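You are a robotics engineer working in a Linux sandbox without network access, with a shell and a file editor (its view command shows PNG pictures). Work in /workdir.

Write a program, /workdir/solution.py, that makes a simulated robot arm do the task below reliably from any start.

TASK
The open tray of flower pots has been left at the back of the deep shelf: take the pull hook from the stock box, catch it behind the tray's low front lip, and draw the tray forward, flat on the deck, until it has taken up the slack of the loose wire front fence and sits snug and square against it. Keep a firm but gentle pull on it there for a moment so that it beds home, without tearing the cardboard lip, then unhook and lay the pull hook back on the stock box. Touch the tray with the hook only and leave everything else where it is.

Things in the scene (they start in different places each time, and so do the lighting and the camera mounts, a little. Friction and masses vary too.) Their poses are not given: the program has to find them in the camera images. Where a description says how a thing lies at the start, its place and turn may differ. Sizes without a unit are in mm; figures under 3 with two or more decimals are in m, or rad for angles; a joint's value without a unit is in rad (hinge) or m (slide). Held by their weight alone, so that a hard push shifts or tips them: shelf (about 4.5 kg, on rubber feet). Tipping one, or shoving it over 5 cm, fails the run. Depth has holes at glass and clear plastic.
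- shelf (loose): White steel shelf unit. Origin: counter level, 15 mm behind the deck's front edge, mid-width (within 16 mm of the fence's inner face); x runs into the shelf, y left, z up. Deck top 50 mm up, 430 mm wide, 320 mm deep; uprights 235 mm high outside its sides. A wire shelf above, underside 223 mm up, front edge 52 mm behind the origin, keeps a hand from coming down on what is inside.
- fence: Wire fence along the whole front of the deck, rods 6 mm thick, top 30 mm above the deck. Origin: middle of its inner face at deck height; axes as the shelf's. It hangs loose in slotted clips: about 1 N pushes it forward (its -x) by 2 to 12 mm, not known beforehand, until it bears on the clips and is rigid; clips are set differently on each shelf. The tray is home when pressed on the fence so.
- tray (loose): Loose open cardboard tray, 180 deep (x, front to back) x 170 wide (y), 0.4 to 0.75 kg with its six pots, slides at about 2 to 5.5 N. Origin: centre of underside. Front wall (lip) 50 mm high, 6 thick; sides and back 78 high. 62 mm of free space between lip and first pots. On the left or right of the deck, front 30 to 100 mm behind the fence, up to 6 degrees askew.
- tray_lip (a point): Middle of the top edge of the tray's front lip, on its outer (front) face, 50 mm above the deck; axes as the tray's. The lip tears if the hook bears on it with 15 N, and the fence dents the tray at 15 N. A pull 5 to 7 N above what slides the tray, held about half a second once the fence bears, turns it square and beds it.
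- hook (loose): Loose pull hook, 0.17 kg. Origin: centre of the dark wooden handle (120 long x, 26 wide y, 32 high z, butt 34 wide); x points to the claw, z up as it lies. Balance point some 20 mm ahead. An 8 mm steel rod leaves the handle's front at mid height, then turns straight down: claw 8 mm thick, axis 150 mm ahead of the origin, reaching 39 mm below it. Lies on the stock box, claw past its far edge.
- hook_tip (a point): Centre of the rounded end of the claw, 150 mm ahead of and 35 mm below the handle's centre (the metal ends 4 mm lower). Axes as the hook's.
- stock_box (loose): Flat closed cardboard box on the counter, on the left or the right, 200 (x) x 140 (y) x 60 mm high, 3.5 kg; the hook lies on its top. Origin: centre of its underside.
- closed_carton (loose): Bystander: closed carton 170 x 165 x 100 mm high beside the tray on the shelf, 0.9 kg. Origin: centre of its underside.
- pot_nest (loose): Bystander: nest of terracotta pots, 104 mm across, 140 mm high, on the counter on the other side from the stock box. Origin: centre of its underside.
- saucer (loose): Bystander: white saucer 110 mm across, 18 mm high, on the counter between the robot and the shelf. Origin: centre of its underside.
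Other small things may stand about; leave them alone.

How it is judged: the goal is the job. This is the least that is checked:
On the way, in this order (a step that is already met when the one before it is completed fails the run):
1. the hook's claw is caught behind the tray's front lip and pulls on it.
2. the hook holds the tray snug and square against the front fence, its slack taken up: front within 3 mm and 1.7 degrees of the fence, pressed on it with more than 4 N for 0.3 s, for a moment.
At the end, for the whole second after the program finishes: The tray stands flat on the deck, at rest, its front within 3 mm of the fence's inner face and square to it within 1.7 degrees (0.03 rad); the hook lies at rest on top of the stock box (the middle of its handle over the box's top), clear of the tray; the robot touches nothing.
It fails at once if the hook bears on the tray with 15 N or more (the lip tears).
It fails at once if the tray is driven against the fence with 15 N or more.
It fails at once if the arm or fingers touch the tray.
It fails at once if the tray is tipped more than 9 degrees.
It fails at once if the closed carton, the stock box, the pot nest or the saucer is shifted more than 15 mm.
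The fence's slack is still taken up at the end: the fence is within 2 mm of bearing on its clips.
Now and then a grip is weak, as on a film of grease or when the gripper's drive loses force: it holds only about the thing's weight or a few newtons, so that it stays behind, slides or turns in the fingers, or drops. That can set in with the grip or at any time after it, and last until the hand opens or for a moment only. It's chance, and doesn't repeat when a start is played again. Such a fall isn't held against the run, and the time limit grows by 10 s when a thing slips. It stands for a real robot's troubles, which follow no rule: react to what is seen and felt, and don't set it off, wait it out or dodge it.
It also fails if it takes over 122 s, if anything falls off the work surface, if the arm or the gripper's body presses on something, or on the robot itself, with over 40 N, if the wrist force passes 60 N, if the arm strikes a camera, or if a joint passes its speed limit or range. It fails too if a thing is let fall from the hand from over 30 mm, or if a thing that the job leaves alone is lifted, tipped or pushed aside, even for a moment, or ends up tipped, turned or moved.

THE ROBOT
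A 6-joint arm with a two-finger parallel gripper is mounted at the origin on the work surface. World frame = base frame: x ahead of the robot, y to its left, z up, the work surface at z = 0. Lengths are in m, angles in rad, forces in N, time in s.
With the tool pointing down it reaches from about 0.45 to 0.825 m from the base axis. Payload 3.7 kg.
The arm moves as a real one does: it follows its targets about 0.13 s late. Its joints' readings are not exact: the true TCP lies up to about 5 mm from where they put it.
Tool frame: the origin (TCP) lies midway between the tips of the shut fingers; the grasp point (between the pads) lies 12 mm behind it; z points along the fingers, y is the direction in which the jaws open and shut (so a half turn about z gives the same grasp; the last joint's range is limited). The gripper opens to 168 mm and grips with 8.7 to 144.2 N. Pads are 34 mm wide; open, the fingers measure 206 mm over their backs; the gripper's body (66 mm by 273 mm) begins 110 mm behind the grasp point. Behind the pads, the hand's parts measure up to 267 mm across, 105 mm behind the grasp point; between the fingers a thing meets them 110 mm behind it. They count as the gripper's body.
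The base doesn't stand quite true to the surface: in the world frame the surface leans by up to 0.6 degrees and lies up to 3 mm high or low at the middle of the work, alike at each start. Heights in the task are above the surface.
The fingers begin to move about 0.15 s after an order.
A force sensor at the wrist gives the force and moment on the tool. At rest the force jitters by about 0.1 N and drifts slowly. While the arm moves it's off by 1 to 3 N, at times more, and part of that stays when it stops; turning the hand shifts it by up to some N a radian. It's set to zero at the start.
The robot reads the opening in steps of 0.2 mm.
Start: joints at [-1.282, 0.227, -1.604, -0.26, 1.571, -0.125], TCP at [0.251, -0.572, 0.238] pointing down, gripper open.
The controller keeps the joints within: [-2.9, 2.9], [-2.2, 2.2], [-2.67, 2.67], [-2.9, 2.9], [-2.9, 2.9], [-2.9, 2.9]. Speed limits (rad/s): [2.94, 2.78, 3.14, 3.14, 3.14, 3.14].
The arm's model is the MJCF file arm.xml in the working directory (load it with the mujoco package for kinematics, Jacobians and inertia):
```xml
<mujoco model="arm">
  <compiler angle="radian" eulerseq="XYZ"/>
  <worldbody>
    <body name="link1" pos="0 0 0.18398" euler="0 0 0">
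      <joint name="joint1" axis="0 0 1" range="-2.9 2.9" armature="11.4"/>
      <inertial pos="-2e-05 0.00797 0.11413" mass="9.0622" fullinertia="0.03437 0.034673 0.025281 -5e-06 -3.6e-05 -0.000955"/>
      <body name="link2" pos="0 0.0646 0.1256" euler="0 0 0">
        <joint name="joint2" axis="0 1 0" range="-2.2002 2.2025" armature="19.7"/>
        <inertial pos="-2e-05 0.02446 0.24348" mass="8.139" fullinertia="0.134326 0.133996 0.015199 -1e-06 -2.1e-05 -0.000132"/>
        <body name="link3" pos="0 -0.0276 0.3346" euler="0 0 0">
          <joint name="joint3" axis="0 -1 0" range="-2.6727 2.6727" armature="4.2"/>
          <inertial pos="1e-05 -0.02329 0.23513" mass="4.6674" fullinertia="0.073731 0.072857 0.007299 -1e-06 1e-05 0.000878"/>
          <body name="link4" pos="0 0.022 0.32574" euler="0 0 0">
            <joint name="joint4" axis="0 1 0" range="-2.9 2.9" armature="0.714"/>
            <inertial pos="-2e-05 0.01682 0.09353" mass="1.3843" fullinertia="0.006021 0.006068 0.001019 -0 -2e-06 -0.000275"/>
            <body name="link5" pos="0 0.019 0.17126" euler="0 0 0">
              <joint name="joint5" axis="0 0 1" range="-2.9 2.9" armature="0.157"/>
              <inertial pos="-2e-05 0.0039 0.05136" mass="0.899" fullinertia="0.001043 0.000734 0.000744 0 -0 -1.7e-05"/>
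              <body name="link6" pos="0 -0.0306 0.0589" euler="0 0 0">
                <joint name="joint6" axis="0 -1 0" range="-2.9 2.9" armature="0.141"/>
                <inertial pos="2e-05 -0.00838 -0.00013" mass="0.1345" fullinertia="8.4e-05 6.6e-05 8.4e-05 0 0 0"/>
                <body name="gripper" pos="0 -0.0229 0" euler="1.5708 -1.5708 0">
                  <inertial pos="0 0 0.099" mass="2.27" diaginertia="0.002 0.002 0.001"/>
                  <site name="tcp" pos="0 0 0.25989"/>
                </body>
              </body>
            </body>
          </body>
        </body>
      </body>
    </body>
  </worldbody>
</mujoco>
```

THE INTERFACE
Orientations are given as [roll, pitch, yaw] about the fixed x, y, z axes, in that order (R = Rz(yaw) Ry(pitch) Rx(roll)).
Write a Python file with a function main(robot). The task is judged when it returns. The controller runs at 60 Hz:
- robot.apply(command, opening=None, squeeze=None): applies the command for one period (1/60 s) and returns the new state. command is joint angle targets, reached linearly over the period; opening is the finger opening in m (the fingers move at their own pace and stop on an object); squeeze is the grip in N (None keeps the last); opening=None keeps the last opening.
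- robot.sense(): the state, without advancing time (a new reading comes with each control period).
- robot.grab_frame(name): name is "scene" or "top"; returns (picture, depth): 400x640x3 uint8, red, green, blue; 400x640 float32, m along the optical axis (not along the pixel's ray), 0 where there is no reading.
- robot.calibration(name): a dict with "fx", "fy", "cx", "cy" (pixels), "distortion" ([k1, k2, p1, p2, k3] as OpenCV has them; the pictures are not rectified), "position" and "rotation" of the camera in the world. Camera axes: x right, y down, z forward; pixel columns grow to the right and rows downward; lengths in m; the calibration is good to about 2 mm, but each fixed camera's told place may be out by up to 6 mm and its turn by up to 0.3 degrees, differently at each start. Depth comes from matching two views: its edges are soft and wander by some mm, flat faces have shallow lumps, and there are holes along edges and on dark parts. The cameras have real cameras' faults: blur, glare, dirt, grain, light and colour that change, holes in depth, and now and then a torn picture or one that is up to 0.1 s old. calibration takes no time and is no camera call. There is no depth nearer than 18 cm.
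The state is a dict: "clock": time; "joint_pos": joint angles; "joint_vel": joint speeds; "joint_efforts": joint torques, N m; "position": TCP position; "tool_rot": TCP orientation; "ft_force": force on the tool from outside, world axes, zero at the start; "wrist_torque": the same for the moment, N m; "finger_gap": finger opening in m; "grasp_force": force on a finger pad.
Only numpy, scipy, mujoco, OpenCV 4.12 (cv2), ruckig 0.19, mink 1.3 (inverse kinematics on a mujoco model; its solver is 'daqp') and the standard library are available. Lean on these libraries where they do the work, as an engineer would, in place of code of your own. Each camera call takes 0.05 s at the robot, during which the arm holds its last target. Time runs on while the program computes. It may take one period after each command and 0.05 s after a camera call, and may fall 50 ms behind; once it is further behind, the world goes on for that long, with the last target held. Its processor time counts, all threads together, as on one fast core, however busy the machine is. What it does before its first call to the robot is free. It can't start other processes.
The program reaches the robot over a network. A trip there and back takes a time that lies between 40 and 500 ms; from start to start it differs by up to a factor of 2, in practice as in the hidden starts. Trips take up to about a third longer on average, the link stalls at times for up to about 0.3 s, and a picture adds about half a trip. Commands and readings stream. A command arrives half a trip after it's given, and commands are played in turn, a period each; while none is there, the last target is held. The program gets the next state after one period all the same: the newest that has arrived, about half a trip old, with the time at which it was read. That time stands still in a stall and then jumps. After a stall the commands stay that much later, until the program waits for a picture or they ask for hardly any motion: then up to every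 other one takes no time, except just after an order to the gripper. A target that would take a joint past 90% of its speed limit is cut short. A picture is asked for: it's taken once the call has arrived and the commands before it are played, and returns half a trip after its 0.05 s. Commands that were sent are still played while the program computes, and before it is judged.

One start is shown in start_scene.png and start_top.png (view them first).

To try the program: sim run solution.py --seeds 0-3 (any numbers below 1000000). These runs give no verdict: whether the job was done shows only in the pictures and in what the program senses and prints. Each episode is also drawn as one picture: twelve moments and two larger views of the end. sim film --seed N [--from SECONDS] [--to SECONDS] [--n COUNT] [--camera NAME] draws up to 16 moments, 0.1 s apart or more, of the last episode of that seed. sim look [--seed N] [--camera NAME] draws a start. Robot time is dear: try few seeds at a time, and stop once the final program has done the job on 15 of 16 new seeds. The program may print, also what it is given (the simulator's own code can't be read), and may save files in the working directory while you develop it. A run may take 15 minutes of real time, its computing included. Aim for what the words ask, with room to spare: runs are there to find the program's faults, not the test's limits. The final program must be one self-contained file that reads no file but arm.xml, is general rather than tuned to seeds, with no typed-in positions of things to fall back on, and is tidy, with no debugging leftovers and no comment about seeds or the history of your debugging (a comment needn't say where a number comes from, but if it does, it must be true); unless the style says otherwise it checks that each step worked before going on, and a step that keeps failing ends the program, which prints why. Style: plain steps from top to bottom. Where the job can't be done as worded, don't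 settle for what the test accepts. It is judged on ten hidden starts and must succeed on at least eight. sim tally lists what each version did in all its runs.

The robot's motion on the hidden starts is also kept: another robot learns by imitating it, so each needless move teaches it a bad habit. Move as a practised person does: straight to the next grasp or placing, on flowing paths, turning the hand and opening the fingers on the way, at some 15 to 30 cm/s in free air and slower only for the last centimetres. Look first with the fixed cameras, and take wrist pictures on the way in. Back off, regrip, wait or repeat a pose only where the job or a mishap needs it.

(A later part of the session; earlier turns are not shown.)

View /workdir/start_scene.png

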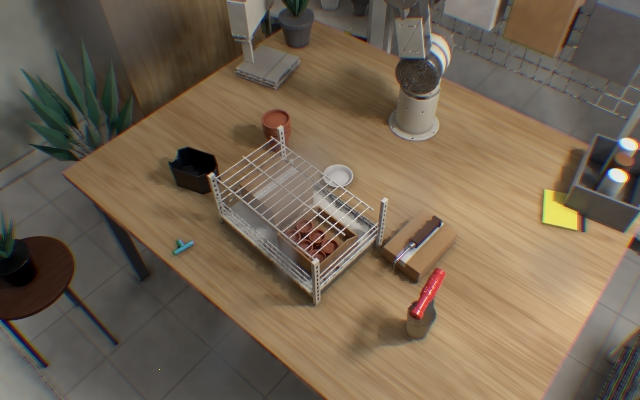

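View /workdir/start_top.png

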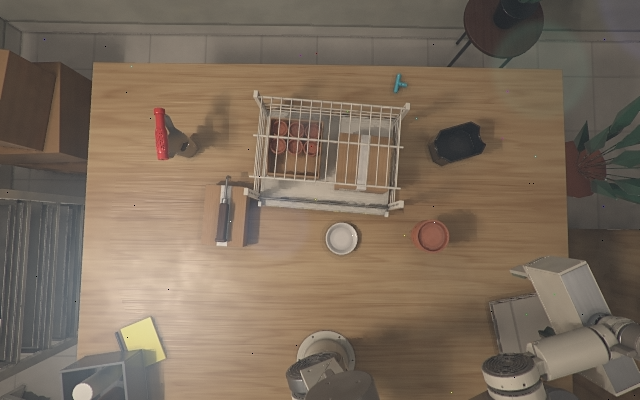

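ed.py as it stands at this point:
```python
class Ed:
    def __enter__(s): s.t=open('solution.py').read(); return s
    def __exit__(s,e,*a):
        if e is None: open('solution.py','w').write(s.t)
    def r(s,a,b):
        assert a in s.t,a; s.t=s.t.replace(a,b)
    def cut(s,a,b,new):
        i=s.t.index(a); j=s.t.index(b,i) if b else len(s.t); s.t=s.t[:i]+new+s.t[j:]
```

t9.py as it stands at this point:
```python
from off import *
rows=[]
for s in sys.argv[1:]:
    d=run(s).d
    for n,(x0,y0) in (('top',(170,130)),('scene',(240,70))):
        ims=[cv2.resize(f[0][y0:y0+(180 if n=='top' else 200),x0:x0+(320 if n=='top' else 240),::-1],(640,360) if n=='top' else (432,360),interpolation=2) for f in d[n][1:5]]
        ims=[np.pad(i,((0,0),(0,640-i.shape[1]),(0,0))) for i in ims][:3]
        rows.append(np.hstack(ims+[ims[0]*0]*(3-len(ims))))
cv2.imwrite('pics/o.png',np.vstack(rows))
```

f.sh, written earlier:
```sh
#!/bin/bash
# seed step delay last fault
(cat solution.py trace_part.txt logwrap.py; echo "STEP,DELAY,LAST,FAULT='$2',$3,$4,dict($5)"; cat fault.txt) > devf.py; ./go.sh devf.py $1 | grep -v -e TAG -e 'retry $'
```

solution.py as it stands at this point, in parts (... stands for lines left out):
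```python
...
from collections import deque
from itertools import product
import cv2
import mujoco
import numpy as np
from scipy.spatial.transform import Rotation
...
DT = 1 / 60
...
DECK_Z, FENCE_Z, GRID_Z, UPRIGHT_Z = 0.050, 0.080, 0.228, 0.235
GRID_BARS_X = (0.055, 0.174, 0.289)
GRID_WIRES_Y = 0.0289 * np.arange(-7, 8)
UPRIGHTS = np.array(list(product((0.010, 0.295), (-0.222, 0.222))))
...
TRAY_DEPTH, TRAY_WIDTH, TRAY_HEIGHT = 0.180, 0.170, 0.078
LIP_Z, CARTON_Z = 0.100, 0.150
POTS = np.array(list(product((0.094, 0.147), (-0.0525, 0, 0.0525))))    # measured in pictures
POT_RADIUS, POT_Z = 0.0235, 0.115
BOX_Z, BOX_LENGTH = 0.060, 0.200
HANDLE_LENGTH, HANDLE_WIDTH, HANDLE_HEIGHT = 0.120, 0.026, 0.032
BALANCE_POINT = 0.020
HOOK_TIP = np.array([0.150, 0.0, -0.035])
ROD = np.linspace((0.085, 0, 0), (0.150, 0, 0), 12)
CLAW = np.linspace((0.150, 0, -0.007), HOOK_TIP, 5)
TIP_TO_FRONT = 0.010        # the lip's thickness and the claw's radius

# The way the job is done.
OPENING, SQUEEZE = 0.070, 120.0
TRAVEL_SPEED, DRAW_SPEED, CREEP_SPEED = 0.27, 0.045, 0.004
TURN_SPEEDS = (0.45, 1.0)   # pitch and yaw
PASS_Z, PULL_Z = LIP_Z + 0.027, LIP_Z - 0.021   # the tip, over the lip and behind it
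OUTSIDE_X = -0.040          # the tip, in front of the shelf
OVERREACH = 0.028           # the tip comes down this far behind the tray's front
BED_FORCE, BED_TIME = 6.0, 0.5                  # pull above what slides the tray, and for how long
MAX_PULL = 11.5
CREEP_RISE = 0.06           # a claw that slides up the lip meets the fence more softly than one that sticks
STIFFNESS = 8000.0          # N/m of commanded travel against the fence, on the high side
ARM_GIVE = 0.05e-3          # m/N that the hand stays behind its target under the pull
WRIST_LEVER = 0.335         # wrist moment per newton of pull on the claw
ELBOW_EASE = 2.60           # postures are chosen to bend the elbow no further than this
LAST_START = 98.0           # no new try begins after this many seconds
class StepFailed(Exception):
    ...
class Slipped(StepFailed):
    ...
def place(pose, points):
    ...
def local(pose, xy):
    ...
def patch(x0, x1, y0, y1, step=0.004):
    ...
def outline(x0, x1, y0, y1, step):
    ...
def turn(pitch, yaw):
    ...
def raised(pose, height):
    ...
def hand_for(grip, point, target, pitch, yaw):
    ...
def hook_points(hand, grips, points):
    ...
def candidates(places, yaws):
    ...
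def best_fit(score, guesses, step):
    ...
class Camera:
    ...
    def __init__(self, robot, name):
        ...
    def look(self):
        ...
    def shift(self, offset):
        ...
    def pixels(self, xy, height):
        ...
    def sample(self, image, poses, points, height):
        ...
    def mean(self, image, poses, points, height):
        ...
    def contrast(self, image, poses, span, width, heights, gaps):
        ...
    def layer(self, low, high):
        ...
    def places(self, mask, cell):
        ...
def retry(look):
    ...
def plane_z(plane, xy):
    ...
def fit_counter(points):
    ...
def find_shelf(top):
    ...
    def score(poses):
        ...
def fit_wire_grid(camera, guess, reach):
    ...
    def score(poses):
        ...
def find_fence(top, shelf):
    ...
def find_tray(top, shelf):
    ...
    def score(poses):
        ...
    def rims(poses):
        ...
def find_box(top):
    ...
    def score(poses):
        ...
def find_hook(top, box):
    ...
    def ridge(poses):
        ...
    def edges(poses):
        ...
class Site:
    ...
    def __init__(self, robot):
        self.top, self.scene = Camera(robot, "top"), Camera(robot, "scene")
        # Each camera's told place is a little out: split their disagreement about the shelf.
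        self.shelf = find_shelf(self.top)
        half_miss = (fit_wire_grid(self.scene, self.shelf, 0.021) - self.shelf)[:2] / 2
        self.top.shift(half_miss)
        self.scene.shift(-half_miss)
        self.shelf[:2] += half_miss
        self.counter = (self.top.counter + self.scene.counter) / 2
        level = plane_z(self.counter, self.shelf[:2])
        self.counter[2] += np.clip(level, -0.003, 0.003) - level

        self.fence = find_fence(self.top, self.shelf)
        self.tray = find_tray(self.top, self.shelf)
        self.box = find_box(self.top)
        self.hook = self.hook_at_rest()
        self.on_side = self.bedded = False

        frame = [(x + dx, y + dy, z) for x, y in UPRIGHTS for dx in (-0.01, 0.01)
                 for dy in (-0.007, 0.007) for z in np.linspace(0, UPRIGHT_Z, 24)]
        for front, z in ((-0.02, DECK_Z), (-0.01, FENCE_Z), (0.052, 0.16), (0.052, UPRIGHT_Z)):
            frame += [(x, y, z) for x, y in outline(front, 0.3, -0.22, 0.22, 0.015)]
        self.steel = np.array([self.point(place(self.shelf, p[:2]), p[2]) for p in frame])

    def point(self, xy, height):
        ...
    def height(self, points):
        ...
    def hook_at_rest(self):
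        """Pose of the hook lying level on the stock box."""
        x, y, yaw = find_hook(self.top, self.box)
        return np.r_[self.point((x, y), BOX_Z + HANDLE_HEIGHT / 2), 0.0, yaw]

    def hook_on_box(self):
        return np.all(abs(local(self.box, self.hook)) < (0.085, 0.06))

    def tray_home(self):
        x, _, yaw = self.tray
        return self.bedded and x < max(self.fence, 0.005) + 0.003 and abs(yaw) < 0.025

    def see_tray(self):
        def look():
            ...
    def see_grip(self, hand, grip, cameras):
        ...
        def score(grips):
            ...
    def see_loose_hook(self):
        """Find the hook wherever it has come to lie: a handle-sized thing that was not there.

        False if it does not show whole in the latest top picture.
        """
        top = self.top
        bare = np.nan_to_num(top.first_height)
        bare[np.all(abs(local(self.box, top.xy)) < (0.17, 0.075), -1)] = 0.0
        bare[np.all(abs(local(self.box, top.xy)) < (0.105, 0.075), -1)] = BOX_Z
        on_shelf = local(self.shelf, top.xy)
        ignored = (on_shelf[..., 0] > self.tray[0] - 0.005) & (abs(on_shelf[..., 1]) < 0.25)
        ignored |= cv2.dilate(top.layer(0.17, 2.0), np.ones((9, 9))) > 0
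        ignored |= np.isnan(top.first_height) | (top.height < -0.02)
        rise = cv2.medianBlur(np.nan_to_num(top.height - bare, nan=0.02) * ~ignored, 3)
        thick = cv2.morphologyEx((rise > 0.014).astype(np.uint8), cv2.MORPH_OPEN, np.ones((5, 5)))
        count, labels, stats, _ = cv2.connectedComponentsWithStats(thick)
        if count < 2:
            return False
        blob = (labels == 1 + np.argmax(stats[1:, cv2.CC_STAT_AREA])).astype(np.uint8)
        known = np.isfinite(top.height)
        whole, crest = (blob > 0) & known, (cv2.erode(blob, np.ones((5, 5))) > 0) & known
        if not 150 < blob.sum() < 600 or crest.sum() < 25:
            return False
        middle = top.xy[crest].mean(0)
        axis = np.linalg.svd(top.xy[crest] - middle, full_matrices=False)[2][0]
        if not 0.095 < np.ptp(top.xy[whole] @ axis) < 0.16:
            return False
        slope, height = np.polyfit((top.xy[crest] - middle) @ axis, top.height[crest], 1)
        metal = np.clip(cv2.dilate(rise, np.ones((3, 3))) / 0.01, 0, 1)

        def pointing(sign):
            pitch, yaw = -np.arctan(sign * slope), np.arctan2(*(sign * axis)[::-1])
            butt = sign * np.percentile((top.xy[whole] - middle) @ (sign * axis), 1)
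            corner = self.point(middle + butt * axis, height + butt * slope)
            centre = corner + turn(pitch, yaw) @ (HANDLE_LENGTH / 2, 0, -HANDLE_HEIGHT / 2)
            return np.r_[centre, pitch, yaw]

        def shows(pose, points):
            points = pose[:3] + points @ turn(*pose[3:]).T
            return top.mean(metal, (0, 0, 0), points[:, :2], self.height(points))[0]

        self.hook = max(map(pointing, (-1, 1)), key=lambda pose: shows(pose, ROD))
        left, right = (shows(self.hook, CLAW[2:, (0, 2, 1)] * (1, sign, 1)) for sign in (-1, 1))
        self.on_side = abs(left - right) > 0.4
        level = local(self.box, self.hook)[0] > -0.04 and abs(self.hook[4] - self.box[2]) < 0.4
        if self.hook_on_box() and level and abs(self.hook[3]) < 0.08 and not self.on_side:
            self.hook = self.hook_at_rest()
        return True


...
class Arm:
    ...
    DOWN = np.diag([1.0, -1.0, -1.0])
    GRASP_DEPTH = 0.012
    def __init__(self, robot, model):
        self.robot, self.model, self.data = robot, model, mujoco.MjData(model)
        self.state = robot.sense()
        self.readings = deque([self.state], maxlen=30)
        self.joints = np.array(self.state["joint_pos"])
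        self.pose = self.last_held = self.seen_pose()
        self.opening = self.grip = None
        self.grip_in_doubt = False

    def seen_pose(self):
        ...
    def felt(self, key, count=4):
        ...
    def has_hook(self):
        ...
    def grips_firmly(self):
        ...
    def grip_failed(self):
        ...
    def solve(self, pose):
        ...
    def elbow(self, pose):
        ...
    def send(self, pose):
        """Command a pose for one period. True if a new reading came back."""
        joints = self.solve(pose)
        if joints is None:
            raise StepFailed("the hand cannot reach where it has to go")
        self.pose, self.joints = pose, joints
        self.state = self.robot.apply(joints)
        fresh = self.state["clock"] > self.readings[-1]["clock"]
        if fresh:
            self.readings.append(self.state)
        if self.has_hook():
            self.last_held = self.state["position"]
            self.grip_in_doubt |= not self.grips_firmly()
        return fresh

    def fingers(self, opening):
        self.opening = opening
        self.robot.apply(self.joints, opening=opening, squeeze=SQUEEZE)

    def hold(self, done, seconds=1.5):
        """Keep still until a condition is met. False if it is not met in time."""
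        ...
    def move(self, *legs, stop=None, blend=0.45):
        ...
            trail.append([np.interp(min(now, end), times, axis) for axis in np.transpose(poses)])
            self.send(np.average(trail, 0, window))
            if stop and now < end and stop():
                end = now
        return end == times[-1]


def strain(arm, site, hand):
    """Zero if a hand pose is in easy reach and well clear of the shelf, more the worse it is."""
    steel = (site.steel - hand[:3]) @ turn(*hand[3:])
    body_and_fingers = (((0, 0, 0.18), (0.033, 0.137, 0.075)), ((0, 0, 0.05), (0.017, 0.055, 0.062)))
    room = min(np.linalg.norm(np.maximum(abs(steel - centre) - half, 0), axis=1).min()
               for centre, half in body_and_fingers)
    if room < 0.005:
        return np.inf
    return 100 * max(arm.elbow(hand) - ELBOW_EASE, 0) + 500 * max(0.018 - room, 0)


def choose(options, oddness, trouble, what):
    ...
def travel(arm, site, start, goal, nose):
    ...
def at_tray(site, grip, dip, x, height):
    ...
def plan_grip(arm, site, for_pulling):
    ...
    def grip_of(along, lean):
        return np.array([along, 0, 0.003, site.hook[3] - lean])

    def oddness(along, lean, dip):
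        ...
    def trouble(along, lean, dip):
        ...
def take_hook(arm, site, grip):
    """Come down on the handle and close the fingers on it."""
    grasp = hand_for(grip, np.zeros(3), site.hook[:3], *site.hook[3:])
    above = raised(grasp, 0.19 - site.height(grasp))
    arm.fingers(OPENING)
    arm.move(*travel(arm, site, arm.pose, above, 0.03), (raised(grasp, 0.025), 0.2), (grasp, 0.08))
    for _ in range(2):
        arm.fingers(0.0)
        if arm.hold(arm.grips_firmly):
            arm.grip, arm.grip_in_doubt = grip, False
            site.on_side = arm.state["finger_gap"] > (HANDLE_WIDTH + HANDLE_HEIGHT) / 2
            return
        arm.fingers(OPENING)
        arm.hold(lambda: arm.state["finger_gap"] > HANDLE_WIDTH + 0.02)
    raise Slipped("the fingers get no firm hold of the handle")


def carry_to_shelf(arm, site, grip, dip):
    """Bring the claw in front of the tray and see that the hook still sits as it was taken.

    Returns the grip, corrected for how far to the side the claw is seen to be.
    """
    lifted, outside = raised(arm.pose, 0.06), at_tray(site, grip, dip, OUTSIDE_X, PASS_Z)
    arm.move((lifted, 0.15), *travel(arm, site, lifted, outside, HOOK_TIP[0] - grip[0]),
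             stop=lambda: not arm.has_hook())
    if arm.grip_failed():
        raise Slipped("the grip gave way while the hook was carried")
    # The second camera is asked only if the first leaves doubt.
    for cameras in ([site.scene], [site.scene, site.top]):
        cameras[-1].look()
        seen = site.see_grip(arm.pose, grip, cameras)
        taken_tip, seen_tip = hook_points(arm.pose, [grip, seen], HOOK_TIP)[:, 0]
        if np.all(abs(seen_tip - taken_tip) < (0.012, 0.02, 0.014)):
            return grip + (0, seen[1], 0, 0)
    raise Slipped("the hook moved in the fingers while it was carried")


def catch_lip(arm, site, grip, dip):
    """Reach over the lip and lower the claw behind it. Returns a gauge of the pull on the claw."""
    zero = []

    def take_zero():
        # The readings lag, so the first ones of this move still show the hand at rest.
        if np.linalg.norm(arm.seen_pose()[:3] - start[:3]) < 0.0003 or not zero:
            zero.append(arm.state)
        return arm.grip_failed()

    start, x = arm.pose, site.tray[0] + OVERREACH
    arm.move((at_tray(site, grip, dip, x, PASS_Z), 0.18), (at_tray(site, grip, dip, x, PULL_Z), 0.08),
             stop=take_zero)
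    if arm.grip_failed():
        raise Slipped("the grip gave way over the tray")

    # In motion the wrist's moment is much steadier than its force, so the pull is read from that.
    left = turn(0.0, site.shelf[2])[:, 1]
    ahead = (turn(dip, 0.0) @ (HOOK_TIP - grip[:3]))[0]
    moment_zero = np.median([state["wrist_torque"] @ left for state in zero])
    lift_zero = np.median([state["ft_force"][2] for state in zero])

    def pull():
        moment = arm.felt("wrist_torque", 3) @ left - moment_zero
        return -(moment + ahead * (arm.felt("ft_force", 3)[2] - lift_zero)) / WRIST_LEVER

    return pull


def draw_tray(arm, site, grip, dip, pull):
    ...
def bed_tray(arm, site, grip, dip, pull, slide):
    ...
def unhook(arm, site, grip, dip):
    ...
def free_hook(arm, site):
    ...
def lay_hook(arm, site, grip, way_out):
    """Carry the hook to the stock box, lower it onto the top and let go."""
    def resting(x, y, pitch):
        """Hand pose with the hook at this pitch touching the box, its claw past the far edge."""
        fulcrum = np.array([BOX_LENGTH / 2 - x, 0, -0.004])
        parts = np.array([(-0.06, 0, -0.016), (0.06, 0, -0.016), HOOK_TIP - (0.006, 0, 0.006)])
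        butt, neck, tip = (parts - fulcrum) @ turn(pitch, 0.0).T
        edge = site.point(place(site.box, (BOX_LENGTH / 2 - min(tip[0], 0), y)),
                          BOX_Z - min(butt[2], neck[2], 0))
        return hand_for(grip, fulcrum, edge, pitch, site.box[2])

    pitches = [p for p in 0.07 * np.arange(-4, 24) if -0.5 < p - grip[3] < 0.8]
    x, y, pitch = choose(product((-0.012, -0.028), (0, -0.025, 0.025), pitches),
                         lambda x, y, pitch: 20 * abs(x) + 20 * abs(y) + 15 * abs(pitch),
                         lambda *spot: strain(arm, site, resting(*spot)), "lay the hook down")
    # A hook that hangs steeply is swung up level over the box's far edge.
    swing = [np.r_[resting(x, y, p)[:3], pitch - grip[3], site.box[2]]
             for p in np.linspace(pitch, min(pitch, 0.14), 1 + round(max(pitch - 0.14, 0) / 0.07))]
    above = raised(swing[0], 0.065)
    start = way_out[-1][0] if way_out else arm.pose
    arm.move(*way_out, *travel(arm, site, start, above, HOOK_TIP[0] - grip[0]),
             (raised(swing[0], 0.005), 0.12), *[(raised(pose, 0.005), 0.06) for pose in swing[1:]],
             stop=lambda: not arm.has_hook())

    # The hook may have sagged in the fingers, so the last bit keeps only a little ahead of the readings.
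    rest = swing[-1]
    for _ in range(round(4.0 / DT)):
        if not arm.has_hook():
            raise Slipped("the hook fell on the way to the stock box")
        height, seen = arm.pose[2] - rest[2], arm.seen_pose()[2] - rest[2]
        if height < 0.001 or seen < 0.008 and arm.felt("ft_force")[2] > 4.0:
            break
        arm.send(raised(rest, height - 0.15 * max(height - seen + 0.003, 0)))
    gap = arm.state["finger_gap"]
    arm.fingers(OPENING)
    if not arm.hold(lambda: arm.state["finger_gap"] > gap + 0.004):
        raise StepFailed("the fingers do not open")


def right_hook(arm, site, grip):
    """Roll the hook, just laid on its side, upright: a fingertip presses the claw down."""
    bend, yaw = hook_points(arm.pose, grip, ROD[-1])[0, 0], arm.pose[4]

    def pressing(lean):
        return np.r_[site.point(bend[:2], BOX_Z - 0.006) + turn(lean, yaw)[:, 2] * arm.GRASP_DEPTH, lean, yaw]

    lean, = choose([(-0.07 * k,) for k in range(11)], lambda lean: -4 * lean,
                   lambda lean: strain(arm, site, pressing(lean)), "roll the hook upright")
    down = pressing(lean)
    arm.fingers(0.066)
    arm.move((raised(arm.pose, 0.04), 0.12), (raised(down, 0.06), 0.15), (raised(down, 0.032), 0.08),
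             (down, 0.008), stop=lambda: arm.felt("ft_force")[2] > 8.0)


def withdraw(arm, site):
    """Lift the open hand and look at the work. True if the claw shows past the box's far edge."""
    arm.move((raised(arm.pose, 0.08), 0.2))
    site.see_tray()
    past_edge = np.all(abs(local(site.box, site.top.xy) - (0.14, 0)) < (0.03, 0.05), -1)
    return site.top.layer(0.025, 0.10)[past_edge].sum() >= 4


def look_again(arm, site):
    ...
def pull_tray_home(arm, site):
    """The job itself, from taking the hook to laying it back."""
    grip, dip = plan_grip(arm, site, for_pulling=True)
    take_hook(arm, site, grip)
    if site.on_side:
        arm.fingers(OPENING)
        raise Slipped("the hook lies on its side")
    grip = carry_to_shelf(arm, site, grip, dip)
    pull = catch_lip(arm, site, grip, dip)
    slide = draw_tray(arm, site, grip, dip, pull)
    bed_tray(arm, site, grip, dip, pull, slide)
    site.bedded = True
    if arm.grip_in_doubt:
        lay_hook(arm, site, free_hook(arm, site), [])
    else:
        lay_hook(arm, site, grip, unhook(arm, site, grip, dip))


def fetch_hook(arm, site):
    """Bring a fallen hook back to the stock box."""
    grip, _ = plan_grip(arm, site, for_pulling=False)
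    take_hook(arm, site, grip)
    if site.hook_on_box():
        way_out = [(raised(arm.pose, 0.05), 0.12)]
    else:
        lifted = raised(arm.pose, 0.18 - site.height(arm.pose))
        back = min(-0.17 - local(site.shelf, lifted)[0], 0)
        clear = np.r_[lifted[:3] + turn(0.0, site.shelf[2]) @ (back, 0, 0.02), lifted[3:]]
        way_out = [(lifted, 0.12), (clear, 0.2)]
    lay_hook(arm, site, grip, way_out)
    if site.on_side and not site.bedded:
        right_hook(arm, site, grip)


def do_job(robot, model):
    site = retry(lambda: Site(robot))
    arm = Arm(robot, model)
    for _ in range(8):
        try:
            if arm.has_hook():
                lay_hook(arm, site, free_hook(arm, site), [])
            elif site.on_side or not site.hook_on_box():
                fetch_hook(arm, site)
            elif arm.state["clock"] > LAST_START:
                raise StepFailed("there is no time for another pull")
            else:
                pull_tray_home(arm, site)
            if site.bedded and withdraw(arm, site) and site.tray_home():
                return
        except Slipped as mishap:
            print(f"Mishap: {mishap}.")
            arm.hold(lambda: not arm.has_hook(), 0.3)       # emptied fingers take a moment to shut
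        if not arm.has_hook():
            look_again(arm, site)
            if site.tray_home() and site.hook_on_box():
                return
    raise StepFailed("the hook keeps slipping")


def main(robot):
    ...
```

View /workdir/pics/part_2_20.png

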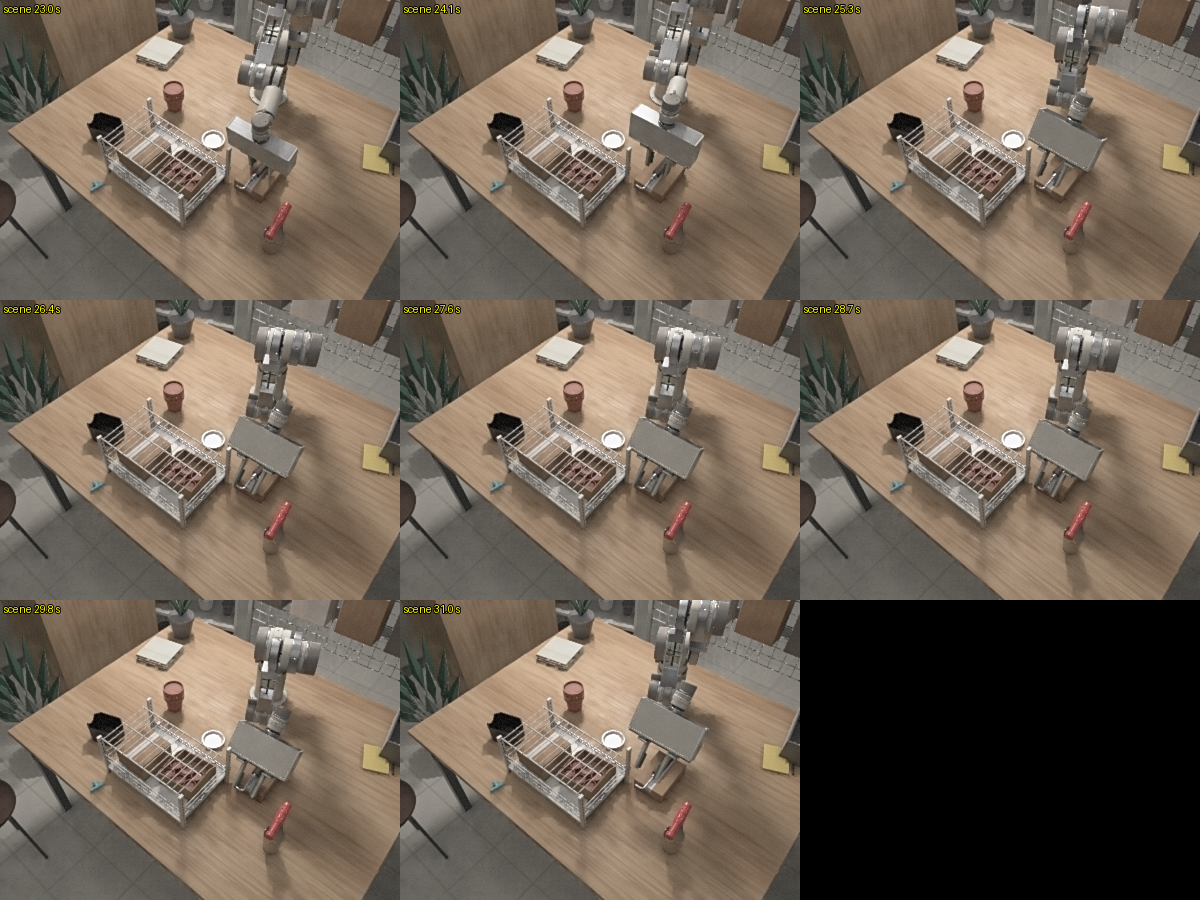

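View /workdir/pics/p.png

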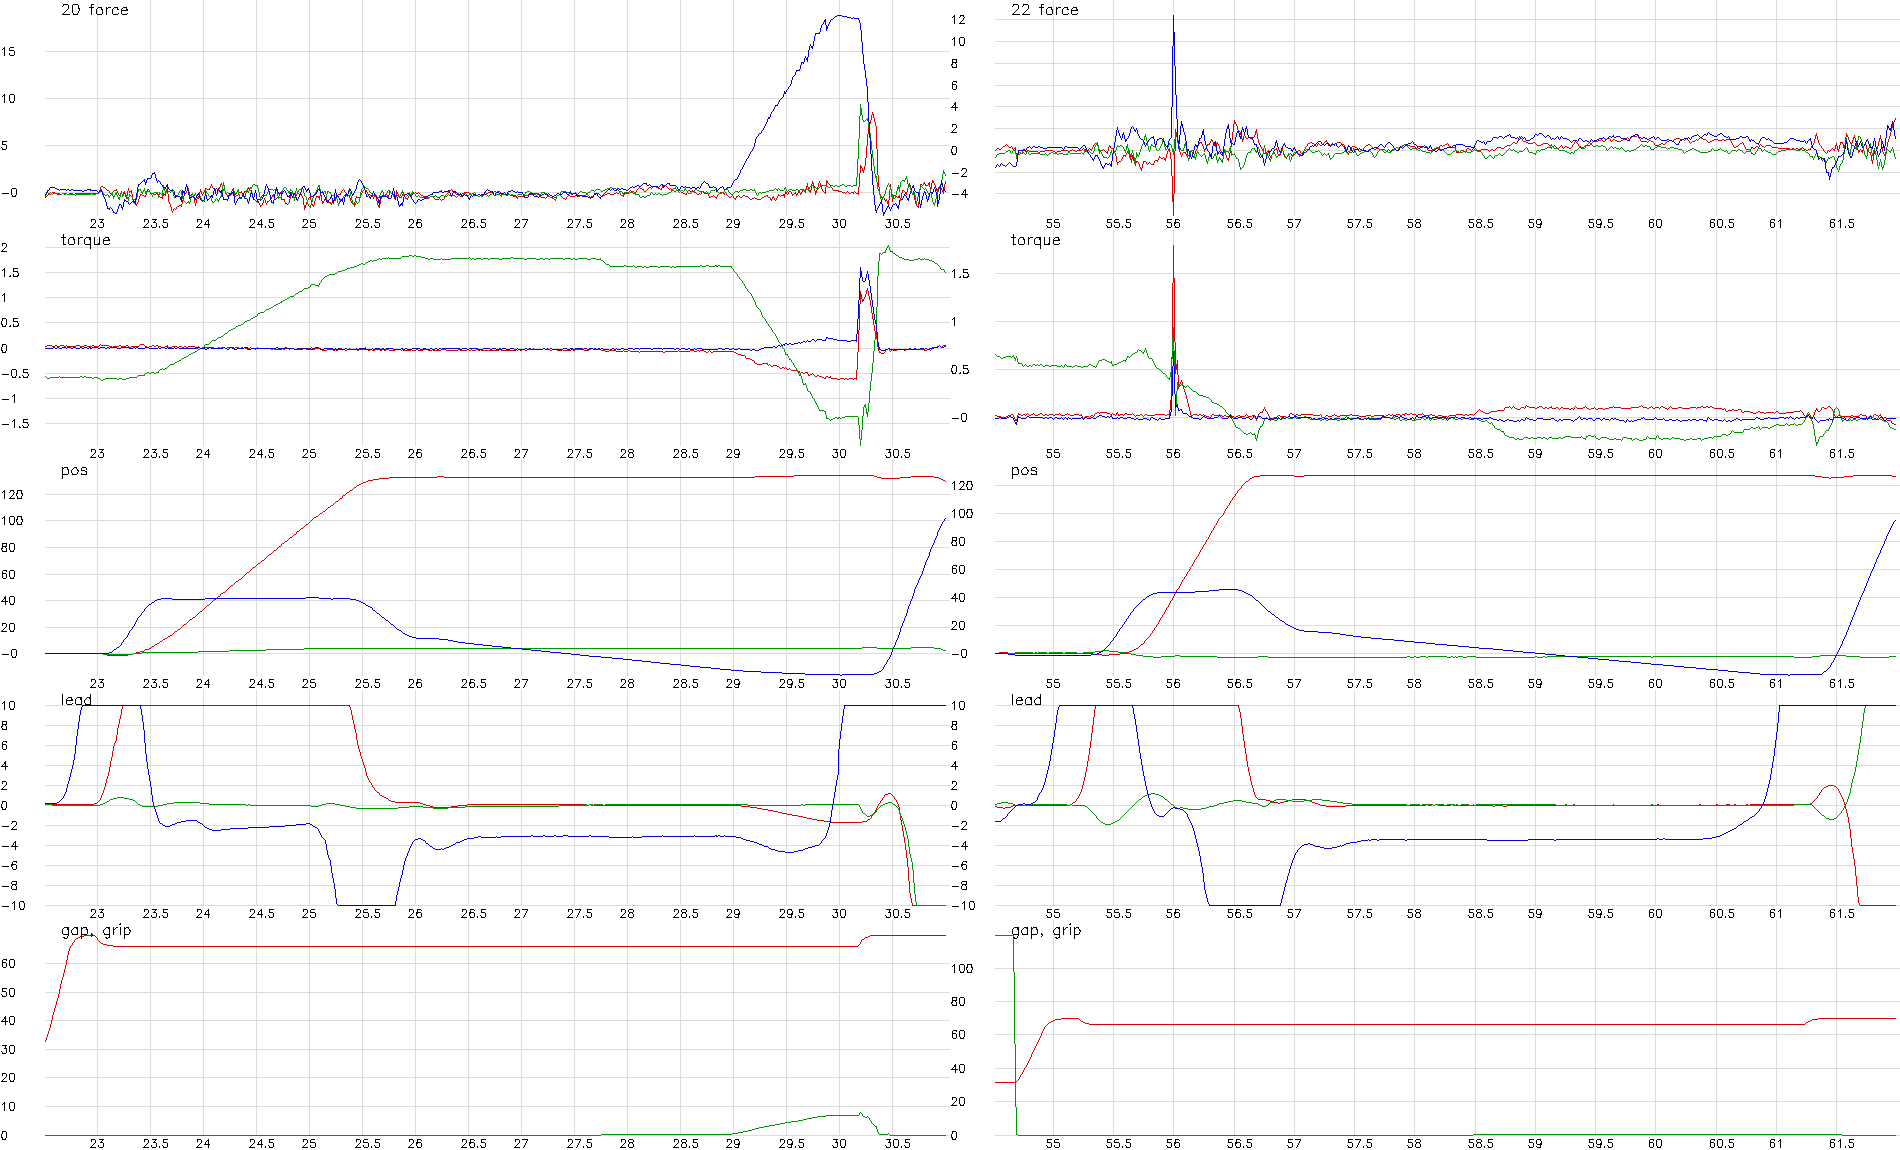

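```bash
cd /workdir; cat > mock.py <<'E'
import mujoco,numpy as np,itertools
def model(mu,mup,over,ch):
    def mesh(n,x0,x1,a,b,c): return f'<mesh name="{n}" vertex="'+' '.join(f'{x} {s*u} {t*v}' for x in(x0,x1) for s in(-1,1) for t in(-1,1) for u,v in((a,b-c),(a-c,b)))+'"/>'
    return mujoco.MjModel.from_xml_string(f'''<mujoco><option timestep="0.001" cone="elliptic" impratio="5" integrator="implicitfast"/><default><geom friction="{mu}" solref="0.004 1"/></default>
<asset>{mesh('h',-.05,.06,.013,.016,ch)}{mesh('b',-.06,-.05,.017,.016,ch)}</asset><worldbody>
<geom type="box" size=".1 .07 .03" pos="{.05-over} 0 -.03"/>
<body pos="0 0 .018" euler="90 0 0"><freejoint/><geom type="mesh" mesh="h" mass=".115"/><geom type="mesh" mesh="b" mass=".015"/>
<geom type="capsule" size=".004" fromto=".06 0 0 .15 0 0" mass=".028"/><geom type="capsule" size=".004" fromto=".15 0 0 .15 0 -.035" mass=".008"/></body>
<body gravcomp="1"><joint name="x" type="slide" axis="1 0 0"/><joint name="y" type="slide" axis="0 1 0"/><joint name="z" type="slide" axis="0 0 1"/><geom type="box" size=".017 .009 .03" pos=".15 .009 .03" mass="1" friction="{mup}"/></body>
<body gravcomp="1"><joint name="y2" type="slide" axis="0 1 0"/><joint name="z2" type="slide" axis="0 0 1"/><geom type="box" size=".017 .009 .03" pos=".15 -.009 .03" mass="1" friction="{mup}"/></body>
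</worldbody><actuator>{''.join(f'<position joint="{j}" kp="15000" kv="200"/>' for j in('x','y','z','y2','z2'))}</actuator></mujoco>''')
def trial(m,way,dy,dz):
    d=mujoco.MjData(m); c=lambda w:np.array([0,w[0]+dy,w[1]+dz,-w[0]+dy,w[1]+dz])/1e3
    d.qpos[7:]=d.ctrl[:]=c(way[0]); mujoco.mj_step(m,d,300); pk=0
    for a,b in zip(way,way[1:]):
        n=int(np.hypot(*np.subtract(b,a))/25*100)
        for k in range(n): d.ctrl[:]=c(a)+(c(b)-c(a))*(k+1)/n; mujoco.mj_step(m,d,10); pk=max(pk,abs(d.qfrc_constraint[6:]).max())
    mujoco.mj_step(m,d,500); return d.xmat[1][8]>.95,pk
Ms=[model(*p) for p in itertools.product((.35,.7),(.7,1.3),(.03,.045),(.001,.005))]
for y0,z1,y1 in [(33,-6,33)]+[(a,z,b) for a,b in((14,14),(20,20),(25,25),(20,30),(25,33)) for z in(-15,-22,-30)]:
    r=np.array([trial(m,[(y0,26),(y1,z1),(45,z1),(45,40)],dy,dz) for m in Ms for dy,dz in((-2,3),(2,-3))])
    print(y0,z1,y1,r[:,0].mean(),r[:,1].max().round(1))
E
python mock.py
```

```text
33 -6 33 0.375 3.3
14 -15 14 0.875 5.9
14 -22 14 1.0 5.9
14 -30 14 1.0 13.1
20 -15 20 0.78125 9.9
20 -22 20 1.0 8.6
20 -30 20 1.0 8.6
25 -15 25 0.78125 8.3
25 -22 25 1.0 10.7
25 -30 25 1.0 10.7
20 -15 30 0.75 4.0
20 -22 30 0.96875 3.0
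20 -30 30 1.0 5.7
25 -15 33 0.75 5.2
25 -22 33 0.96875 4.9
25 -30 33 1.0 5.0
```

```bash
cd /workdir; python - <<'E'
from ed import Ed
with Ed() as e:
    e.cut("def right_hook","def withdraw",'''def right_hook(arm, site):
    """Roll a hook that lies on its side upright: the shut fingers press its overhanging claw down."""
    yaw = site.hook[4]
    spot = site.point(place(site.hook[[0, 1, 4]], (0.156, site.claw_side * 0.036 + site.side_error)),
                      BOX_Z - 0.027 + arm.GRASP_DEPTH)
    away = np.r_[turn(0.0, yaw)[:, 1] * site.claw_side * 0.012, 0, 0]

    def trouble(twist):
        pose = np.r_[spot, 0.0, yaw + twist]
        return np.inf if strain(arm, site, pose) or strain(arm, site, pose + away) > 3 else 0

    twist, = choose([(0.0,), (np.sign(spot[1]) * np.pi / 2,)], abs, trouble, "roll the hook upright")
    down = np.r_[spot, 0.0, yaw + twist]
    arm.fingers(0.0)
    arm.move(*travel(arm, site, arm.pose, raised(down, 0.13), 0.03), (raised(down, 0.055), 0.12),
             (down, 0.01), stop=lambda: arm.felt("ft_force")[2] > 8.0)
    arm.move((raised(arm.pose + away, 0.003), 0.03), (raised(down + away, 0.13), 0.12))
    arm.last_held = site.hook


''')
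    e.r("            site.on_side = arm.state[\"finger_gap\"] > (HANDLE_WIDTH + HANDLE_HEIGHT) / 2\n","")
    e.r("        self.on_side = self.bedded = False\n","""        self.claw_side = 0      # 1 or -1 if the hook lies on its side, claw to its left or right
        self.side_error = 0.0   # how far to the right of its readings the cameras see the hand
        self.bedded = False
""")
    e.r("self.on_side = abs(left - right) > 0.4","self.claw_side = np.sign(left - right) if abs(left - right) > 0.4 else 0")
    e.r("not self.on_side","not self.claw_side")
    e.r("            return grip + (0, seen[1], 0, 0)","            site.side_error = seen[1]\n            return grip + (0, seen[1], 0, 0)")
    e.r("    if site.on_side:\n","    if arm.state[\"finger_gap\"] > (HANDLE_WIDTH + HANDLE_HEIGHT) / 2:\n")
    e.r("""    if site.on_side and not site.bedded:
        right_hook(arm, site, grip)
""","")
    e.r("""            elif site.on_side or not site.hook_on_box():
""","""            elif site.claw_side and site.hook_on_box() and site.claw_overhangs():
                right_hook(arm, site)
            elif site.claw_side or not site.hook_on_box():
""")
    e.r("    def tray_home(self)","""    def claw_overhangs(self):
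        claw = place(self.hook[[0, 1, 4]], HOOK_TIP[:2])
        return local(self.box, claw)[0] > BOX_LENGTH / 2 + 0.018

    def tray_home(self)""")
    e.r('raise StepFailed("the hook keeps slipping")','raise StepFailed("the mishaps keep coming")')
E
./f.sh 22 bed_tray 1.0 0.1 opening=0.027; ./f.sh 24 draw_tray 0.7 0.034 opening=0.0265
```

```text
seed 22: ran (18.6 s, 0.28 s of it while the program computed)
  peaks (forces smoothed over 0.04 s; joint_speed as a share of its limit): {'wrist_N': 6.58, 'joint_speed': 0.31}
  printed:
      1.1 retry shelf [ 0.5124 -0.0063  0.025 ] tray [0.0709 0.0933 0.0749] fence 0.0035 hook [ 0.4476 -0.3868  0.0785  0.      0.0225]
      1.1 plan_grip (array([0.02 , 0.   , 0.003, 0.14 ]), np.float64(0.28))
          grip 1 [0.0238 0.     0.003  0.23  ] tip [-0.0105 -0.0003 -0.0086]
     11.9 draw_tray 2.00
          FAULT 12.9417
          true grip 0.0 0.004464
    Mishap: the grip gave way at the fence.
    Traceback (most recent call last):
      File "/workdir/devf.py", line 1031, in main
        try: _main(w)
             ~~~~~^^^
      File "/workdir/devf.py", line 994, in main
        do_job(robot, model)
        ~~~~~~^^^^^^^^^^^^^^
      File "/workdir/devf.py", line 985, in do_job
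        look_again(arm, site)
        ~~~~~~~~~~^^^^^^^^^^^
      File "/workdir/devf.py", line 1003, in g
        r=f(*a,**k); print('%5.1f'%_w.sense()['clock'],name,show(a,r)); return r
                                                            ~~~~^^^^^
      File "/workdir/devf.py", line 1012, in <lambda>
        _tr('look_again',lambda a,r:f'tray {a[1].tray} hook {a[1].hook} in box {local(a[1].box,a[1].hook)} side {a[1].on_side}')
                                                                                                                 ^^^^^^^^^^^^
    AttributeError: 'Site' object has no attribute 'on_side'
    
seed 22 drawn, picture: /workdir/pics/film_35_22.png
1 run
seed 24: ran (32.57 s, 0.38 s of it while the program computed)
  peaks (forces smoothed over 0.04 s; joint_speed as a share of its limit): {'wrist_N': 8.43, 'joint_speed': 0.36}
  printed:
      1.1 retry shelf [ 0.4925 -0.1031  0.0013] tray [ 0.0827 -0.1009 -0.0811] fence 0.0080 hook [ 0.304   0.3482  0.0758  0.     -0.1969]
      1.1 plan_grip (array([0.02 , 0.   , 0.003, 0.21 ]), np.float64(0.28))
          grip 1 [ 0.0108 -0.011   0.003   0.21  ] tip [ 0.0089  0.011  -0.0026]
          FAULT 12.625
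          true grip 119.99073386192322 0.025544
     14.6 draw_tray 2.08
     23.4 bed_tray pull 7.72 front -0.0095
     28.7 lay_hook h 0.0799 elbow -2.62
     30.1 withdraw True tray [-0.0006 -0.0997  0.0037]
    Done: the tray is home and the hook is back on the stock box.
seed 24 drawn, picture: /workdir/pics/film_36_24.png
1 run
```

```bash
cd /workdir; sed -i 's/on_side/claw_side/' trace_part.txt; python - <<'E'
from ed import Ed
with Ed() as e:
    e.r("        if np.all(abs(seen_tip - taken_tip) < (0.012, 0.02, 0.014)):\n","        ahead, _, higher = seen_tip - taken_tip\n        if -0.012 < ahead < 0.018 and abs(higher) < 0.014:\n")
E
./f.sh 22 bed_tray 1.0 0.1 opening=0.027; ./f.sh 25 draw_tray 0.7 0.067 opening=0.027; ./f.sh 26 carry_to_shelf 1.2 0.05 opening=0.027
```

```text
seed 22: ran (76.96 s, 1.23 s of it while the program computed)
  peaks (forces smoothed over 0.04 s; joint_speed as a share of its limit): {'wrist_N': 14.58, 'joint_speed': 0.56}
  printed:
      1.1 retry shelf [ 0.5124 -0.0063  0.025 ] tray [0.0709 0.0933 0.0749] fence 0.0035 hook [ 0.4476 -0.3868  0.0785  0.      0.0225]
      1.1 plan_grip (array([0.02 , 0.   , 0.003, 0.14 ]), np.float64(0.28))
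          grip 1 [0.0255 0.     0.003  0.215 ] tip [-0.0109 -0.0003 -0.0065]
     11.9 draw_tray 2.00
          FAULT 12.9583
          true grip 0.0 0.004464
    Mishap: the grip gave way at the fence.
     22.1 look_again tray [0.0069 0.094  0.0417] hook [ 0.3925  0.0351  0.0384 -0.3837  0.3413] in box [-0.0905  0.3991] side 1.0
     22.1 plan_grip (array([ 0.02  ,  0.    ,  0.003 , -0.3837]), 0.21)
     31.4 lay_hook h 0.0801 elbow -2.60
     34.2 look_again tray [0.007  0.0941 0.0405] hook [ 0.4623 -0.3859  0.0749  0.0526 -0.0482] in box [-0.0113 -0.0202] side 1.0
     47.7 look_again tray [0.0068 0.0939 0.0436] hook [ 0.4687 -0.3403  0.0783  0.     -0.3692] in box [-0.0058  0.0256] side 0
     48.2 plan_grip (array([0.   , 0.   , 0.003, 0.42 ]), np.float64(0.35000000000000003))
          grip 1 [ 0.0015 -0.005   0.003   0.455 ] tip [-0.0046  0.0049 -0.0039]
     56.9 draw_tray 2.00
     67.5 bed_tray pull 8.02 front -0.0026
     73.0 lay_hook h 0.0801 elbow -2.61
     74.4 withdraw True tray [-0.0001  0.0943 -0.0069]
    Done: the tray is home and the hook is back on the stock box.
seed 22 drawn, picture: /workdir/pics/film_37_22.png
1 run
seed 25: stopped at 24.30 s: the force at the wrist passed 60 N (24.3 s, 0.24 s of it while the program computed)
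  peaks (forces smoothed over 0.04 s; joint_speed as a share of its limit): {'wrist_N': 69.26, 'joint_speed': 0.32}
  printed:
      0.8 retry shelf [ 0.5514  0.0515 -0.025 ] tray [ 0.0274 -0.1184  0.0592] fence -0.0030 hook [0.3222 0.282  0.0713 0.     0.02  ]
      0.8 plan_grip (array([0.02 , 0.   , 0.003, 0.14 ]), np.float64(0.21000000000000002))
          grip 1 [ 0.0138 -0.004   0.003   0.15  ] tip [ 0.0055  0.0039 -0.0026]
          FAULT 10.6833
          true grip 119.98178102192469 0.025048
     11.7 draw_tray 2.00
     21.2 bed_tray pull 9.13 front -0.0157
seed 25 drawn, picture: /workdir/pics/film_38_25.png
1 run
seed 26: stopped at 24.91 s: the force at the wrist passed 60 N (24.91 s, 0.32 s of it while the program computed)
  peaks (forces smoothed over 0.04 s; joint_speed as a share of its limit): {'wrist_N': 60.92, 'joint_speed': 0.33}
  printed:
      1.1 retry shelf [0.526  0.0969 0.035 ] tray [ 0.0863  0.1111 -0.0692] fence 0.0085 hook [ 0.4762 -0.3458  0.0746  0.      0.1397]
      1.2 plan_grip (array([0.02 , 0.   , 0.003, 0.21 ]), np.float64(0.28))
          FAULT 5.7
          true grip 119.99374151229858 0.025544
          grip 1 [ 0.017  -0.0085  0.003   0.32  ] tip [-0.0062  0.0083 -0.0133]
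     12.5 draw_tray 2.41
     20.6 bed_tray pull 8.16 front -0.0006
seed 26 drawn, picture: /workdir/pics/film_39_26.png
1 run
```

```bash
cd /workdir; python - <<'E'
from ed import Ed
with Ed() as e:
    e.r("OPENING, SQUEEZE = 0.070, 120.0","OPENING, SQUEEZE, LIGHT_SQUEEZE = 0.070, 120.0, 10.0")
    e.cut("    def fingers(self","    def hold(",'''    def fingers(self, opening, squeeze=SQUEEZE):
        """Give the gripper an order, which goes out with the next pose."""
        self.opening, self.squeeze = opening, squeeze
        self.order = {"opening": opening, "squeeze": squeeze}

''')
    e.r("        self.state = self.robot.apply(joints)\n","        self.state = self.robot.apply(joints, **self.order)\n        self.order = {}\n")
    e.r("        self.opening = self.grip = None\n","        self.order = {}\n        self.opening = self.squeeze = self.grip = None\n")
    e.r("np.clip(level, -0.003, 0.003) - level","np.clip(level / 3, -0.003, 0.003) - level    # the base is truer than the cameras")
    e.r("        return np.array([along, 0, 0.003, site.hook[3] - lean])","        height = fingertip_room(lean) - HANDLE_HEIGHT / 2\n        return np.array([along, 0, height, site.hook[3] - lean])")
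    e.r("def strain(",'''def fingertip_room(lean):
    """Height of the grasp point over a surface that keeps the pads' lowest corner clear of it."""
    return Arm.GRASP_DEPTH * np.cos(lean) + 0.017 * abs(np.sin(lean)) + 0.006


def strain(''')
    e.cut("    above = raised(swing[0], 0.065)","    gap = arm.state",'''    swing[-1] = raised(swing[-1], max(BOX_Z + fingertip_room(swing[-1][3]) - site.height(swing[-1]), 0))
    swing = [raised(pose, 0.001) for pose in swing]

    def watch():
        # Just over the box the grip is eased, so that a hook that has sagged gives way in the fingers.
        if arm.squeeze == SQUEEZE and np.linalg.norm(arm.pose[:3] - swing[0][:3]) < 0.021:
            arm.fingers(0.0, LIGHT_SQUEEZE)
        return not arm.has_hook()

    start = way_out[-1][0] if way_out else arm.pose
    arm.move(*way_out, *travel(arm, site, start, raised(swing[0], 0.07), HOOK_TIP[0] - grip[0]),
             (raised(swing[0], 0.02), 0.15), *[(pose, 0.05) for pose in swing], stop=watch)
    if not arm.has_hook():
        raise Slipped("the hook fell on the way to the stock box")
''')
    e.r('''    arm.fingers(OPENING)
    if not arm.hold(lambda: arm.state["finger_gap"] > gap''','''    arm.fingers(OPENING, LIGHT_SQUEEZE)
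    if not arm.hold(lambda: arm.state["finger_gap"] > gap''')
    e.cut("    # The second camera is asked","def catch_lip",'''
    def look(*cameras):
        cameras[-1].look()
        seen = site.see_grip(arm.pose, grip, cameras)
        site.side_error = seen[1]
        taken_tip, seen_tip = hook_points(arm.pose, [grip, seen], HOOK_TIP)[:, 0]
        return seen, abs(seen_tip - taken_tip)[[0, 2]].max()

    seen, shift = look(site.scene)
    if shift < 0.012 and not arm.grip_in_doubt:
        return grip + (0, site.side_error, 0, 0)
    # One view leaves doubt; two measure the grip well enough to work with.
    arm.grip, shift = look(site.scene, site.top)
    arm.grip_in_doubt = False
    if shift > 0.02:
        raise Slipped("the hook moved in the fingers while it was carried")
    return arm.grip


''')
    e.r("    seen, shift = look(site.scene)\n","    _, shift = look(site.scene)\n")
    e.r("Returns the grip, corrected for how far to the side the claw is seen to be.","Returns the grip, corrected by what is seen.")
E
python t9.py 22; ./f.sh 25 draw_tray 0.7 0.067 opening=0.027; ./f.sh 26 carry_to_shelf 1.2 0.05 opening=0.027
```

View /workdir/pics/o.png

```text
seed 25: ran (27.87 s, 0.22 s of it while the program computed)
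  peaks (forces smoothed over 0.04 s; joint_speed as a share of its limit): {'wrist_N': 19.28, 'joint_speed': 0.32}
  printed:
      0.8 retry shelf [ 0.5514  0.0515 -0.025 ] tray [ 0.0274 -0.1184  0.0592] fence -0.0030 hook [0.3222 0.282  0.0731 0.     0.02  ]
      0.8 plan_grip (array([0.02  , 0.    , 0.0043, 0.14  ]), np.float64(0.21000000000000002))
          grip 1 [ 0.0155 -0.007   0.0045  0.14  ] tip [ 0.0045  0.0069 -0.0012]
          FAULT 10.6167
          true grip 119.99762859476505 0.024552
     11.6 draw_tray 2.00
     20.9 bed_tray pull 8.07 front -0.0159
     24.7 lay_hook h 0.0813 elbow -2.59
     25.8 withdraw True tray [-0.0019 -0.1174 -0.0025]
    Done: the tray is home and the hook is back on the stock box.
seed 25 drawn, picture: /workdir/pics/film_40_25.png
1 run
seed 26: ran (30.59 s, 0.28 s of it while the program computed)
  peaks (forces smoothed over 0.04 s; joint_speed as a share of its limit): {'wrist_N': 17.92, 'joint_speed': 0.33}
  printed:
      1.1 retry shelf [0.526  0.0969 0.035 ] tray [ 0.0863  0.1111 -0.0692] fence 0.0085 hook [ 0.4762 -0.3458  0.0758  0.      0.1397]
      1.1 plan_grip (array([0.02  , 0.    , 0.0053, 0.21  ]), np.float64(0.24500000000000002))
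          FAULT 5.5667
          true grip 119.99790787696838 0.025544
          grip 1 [ 0.0148 -0.011   0.0052  0.21  ] tip [ 0.0047  0.0112 -0.0012]
     12.4 draw_tray 2.00
     21.9 bed_tray pull 8.07 front -0.0010
     26.7 lay_hook h 0.0823 elbow -2.58
     28.1 withdraw True tray [-0.0014  0.111  -0.0006]
    Done: the tray is home and the hook is back on the stock box.
seed 26 drawn, picture: /workdir/pics/film_41_26.png
1 run
```

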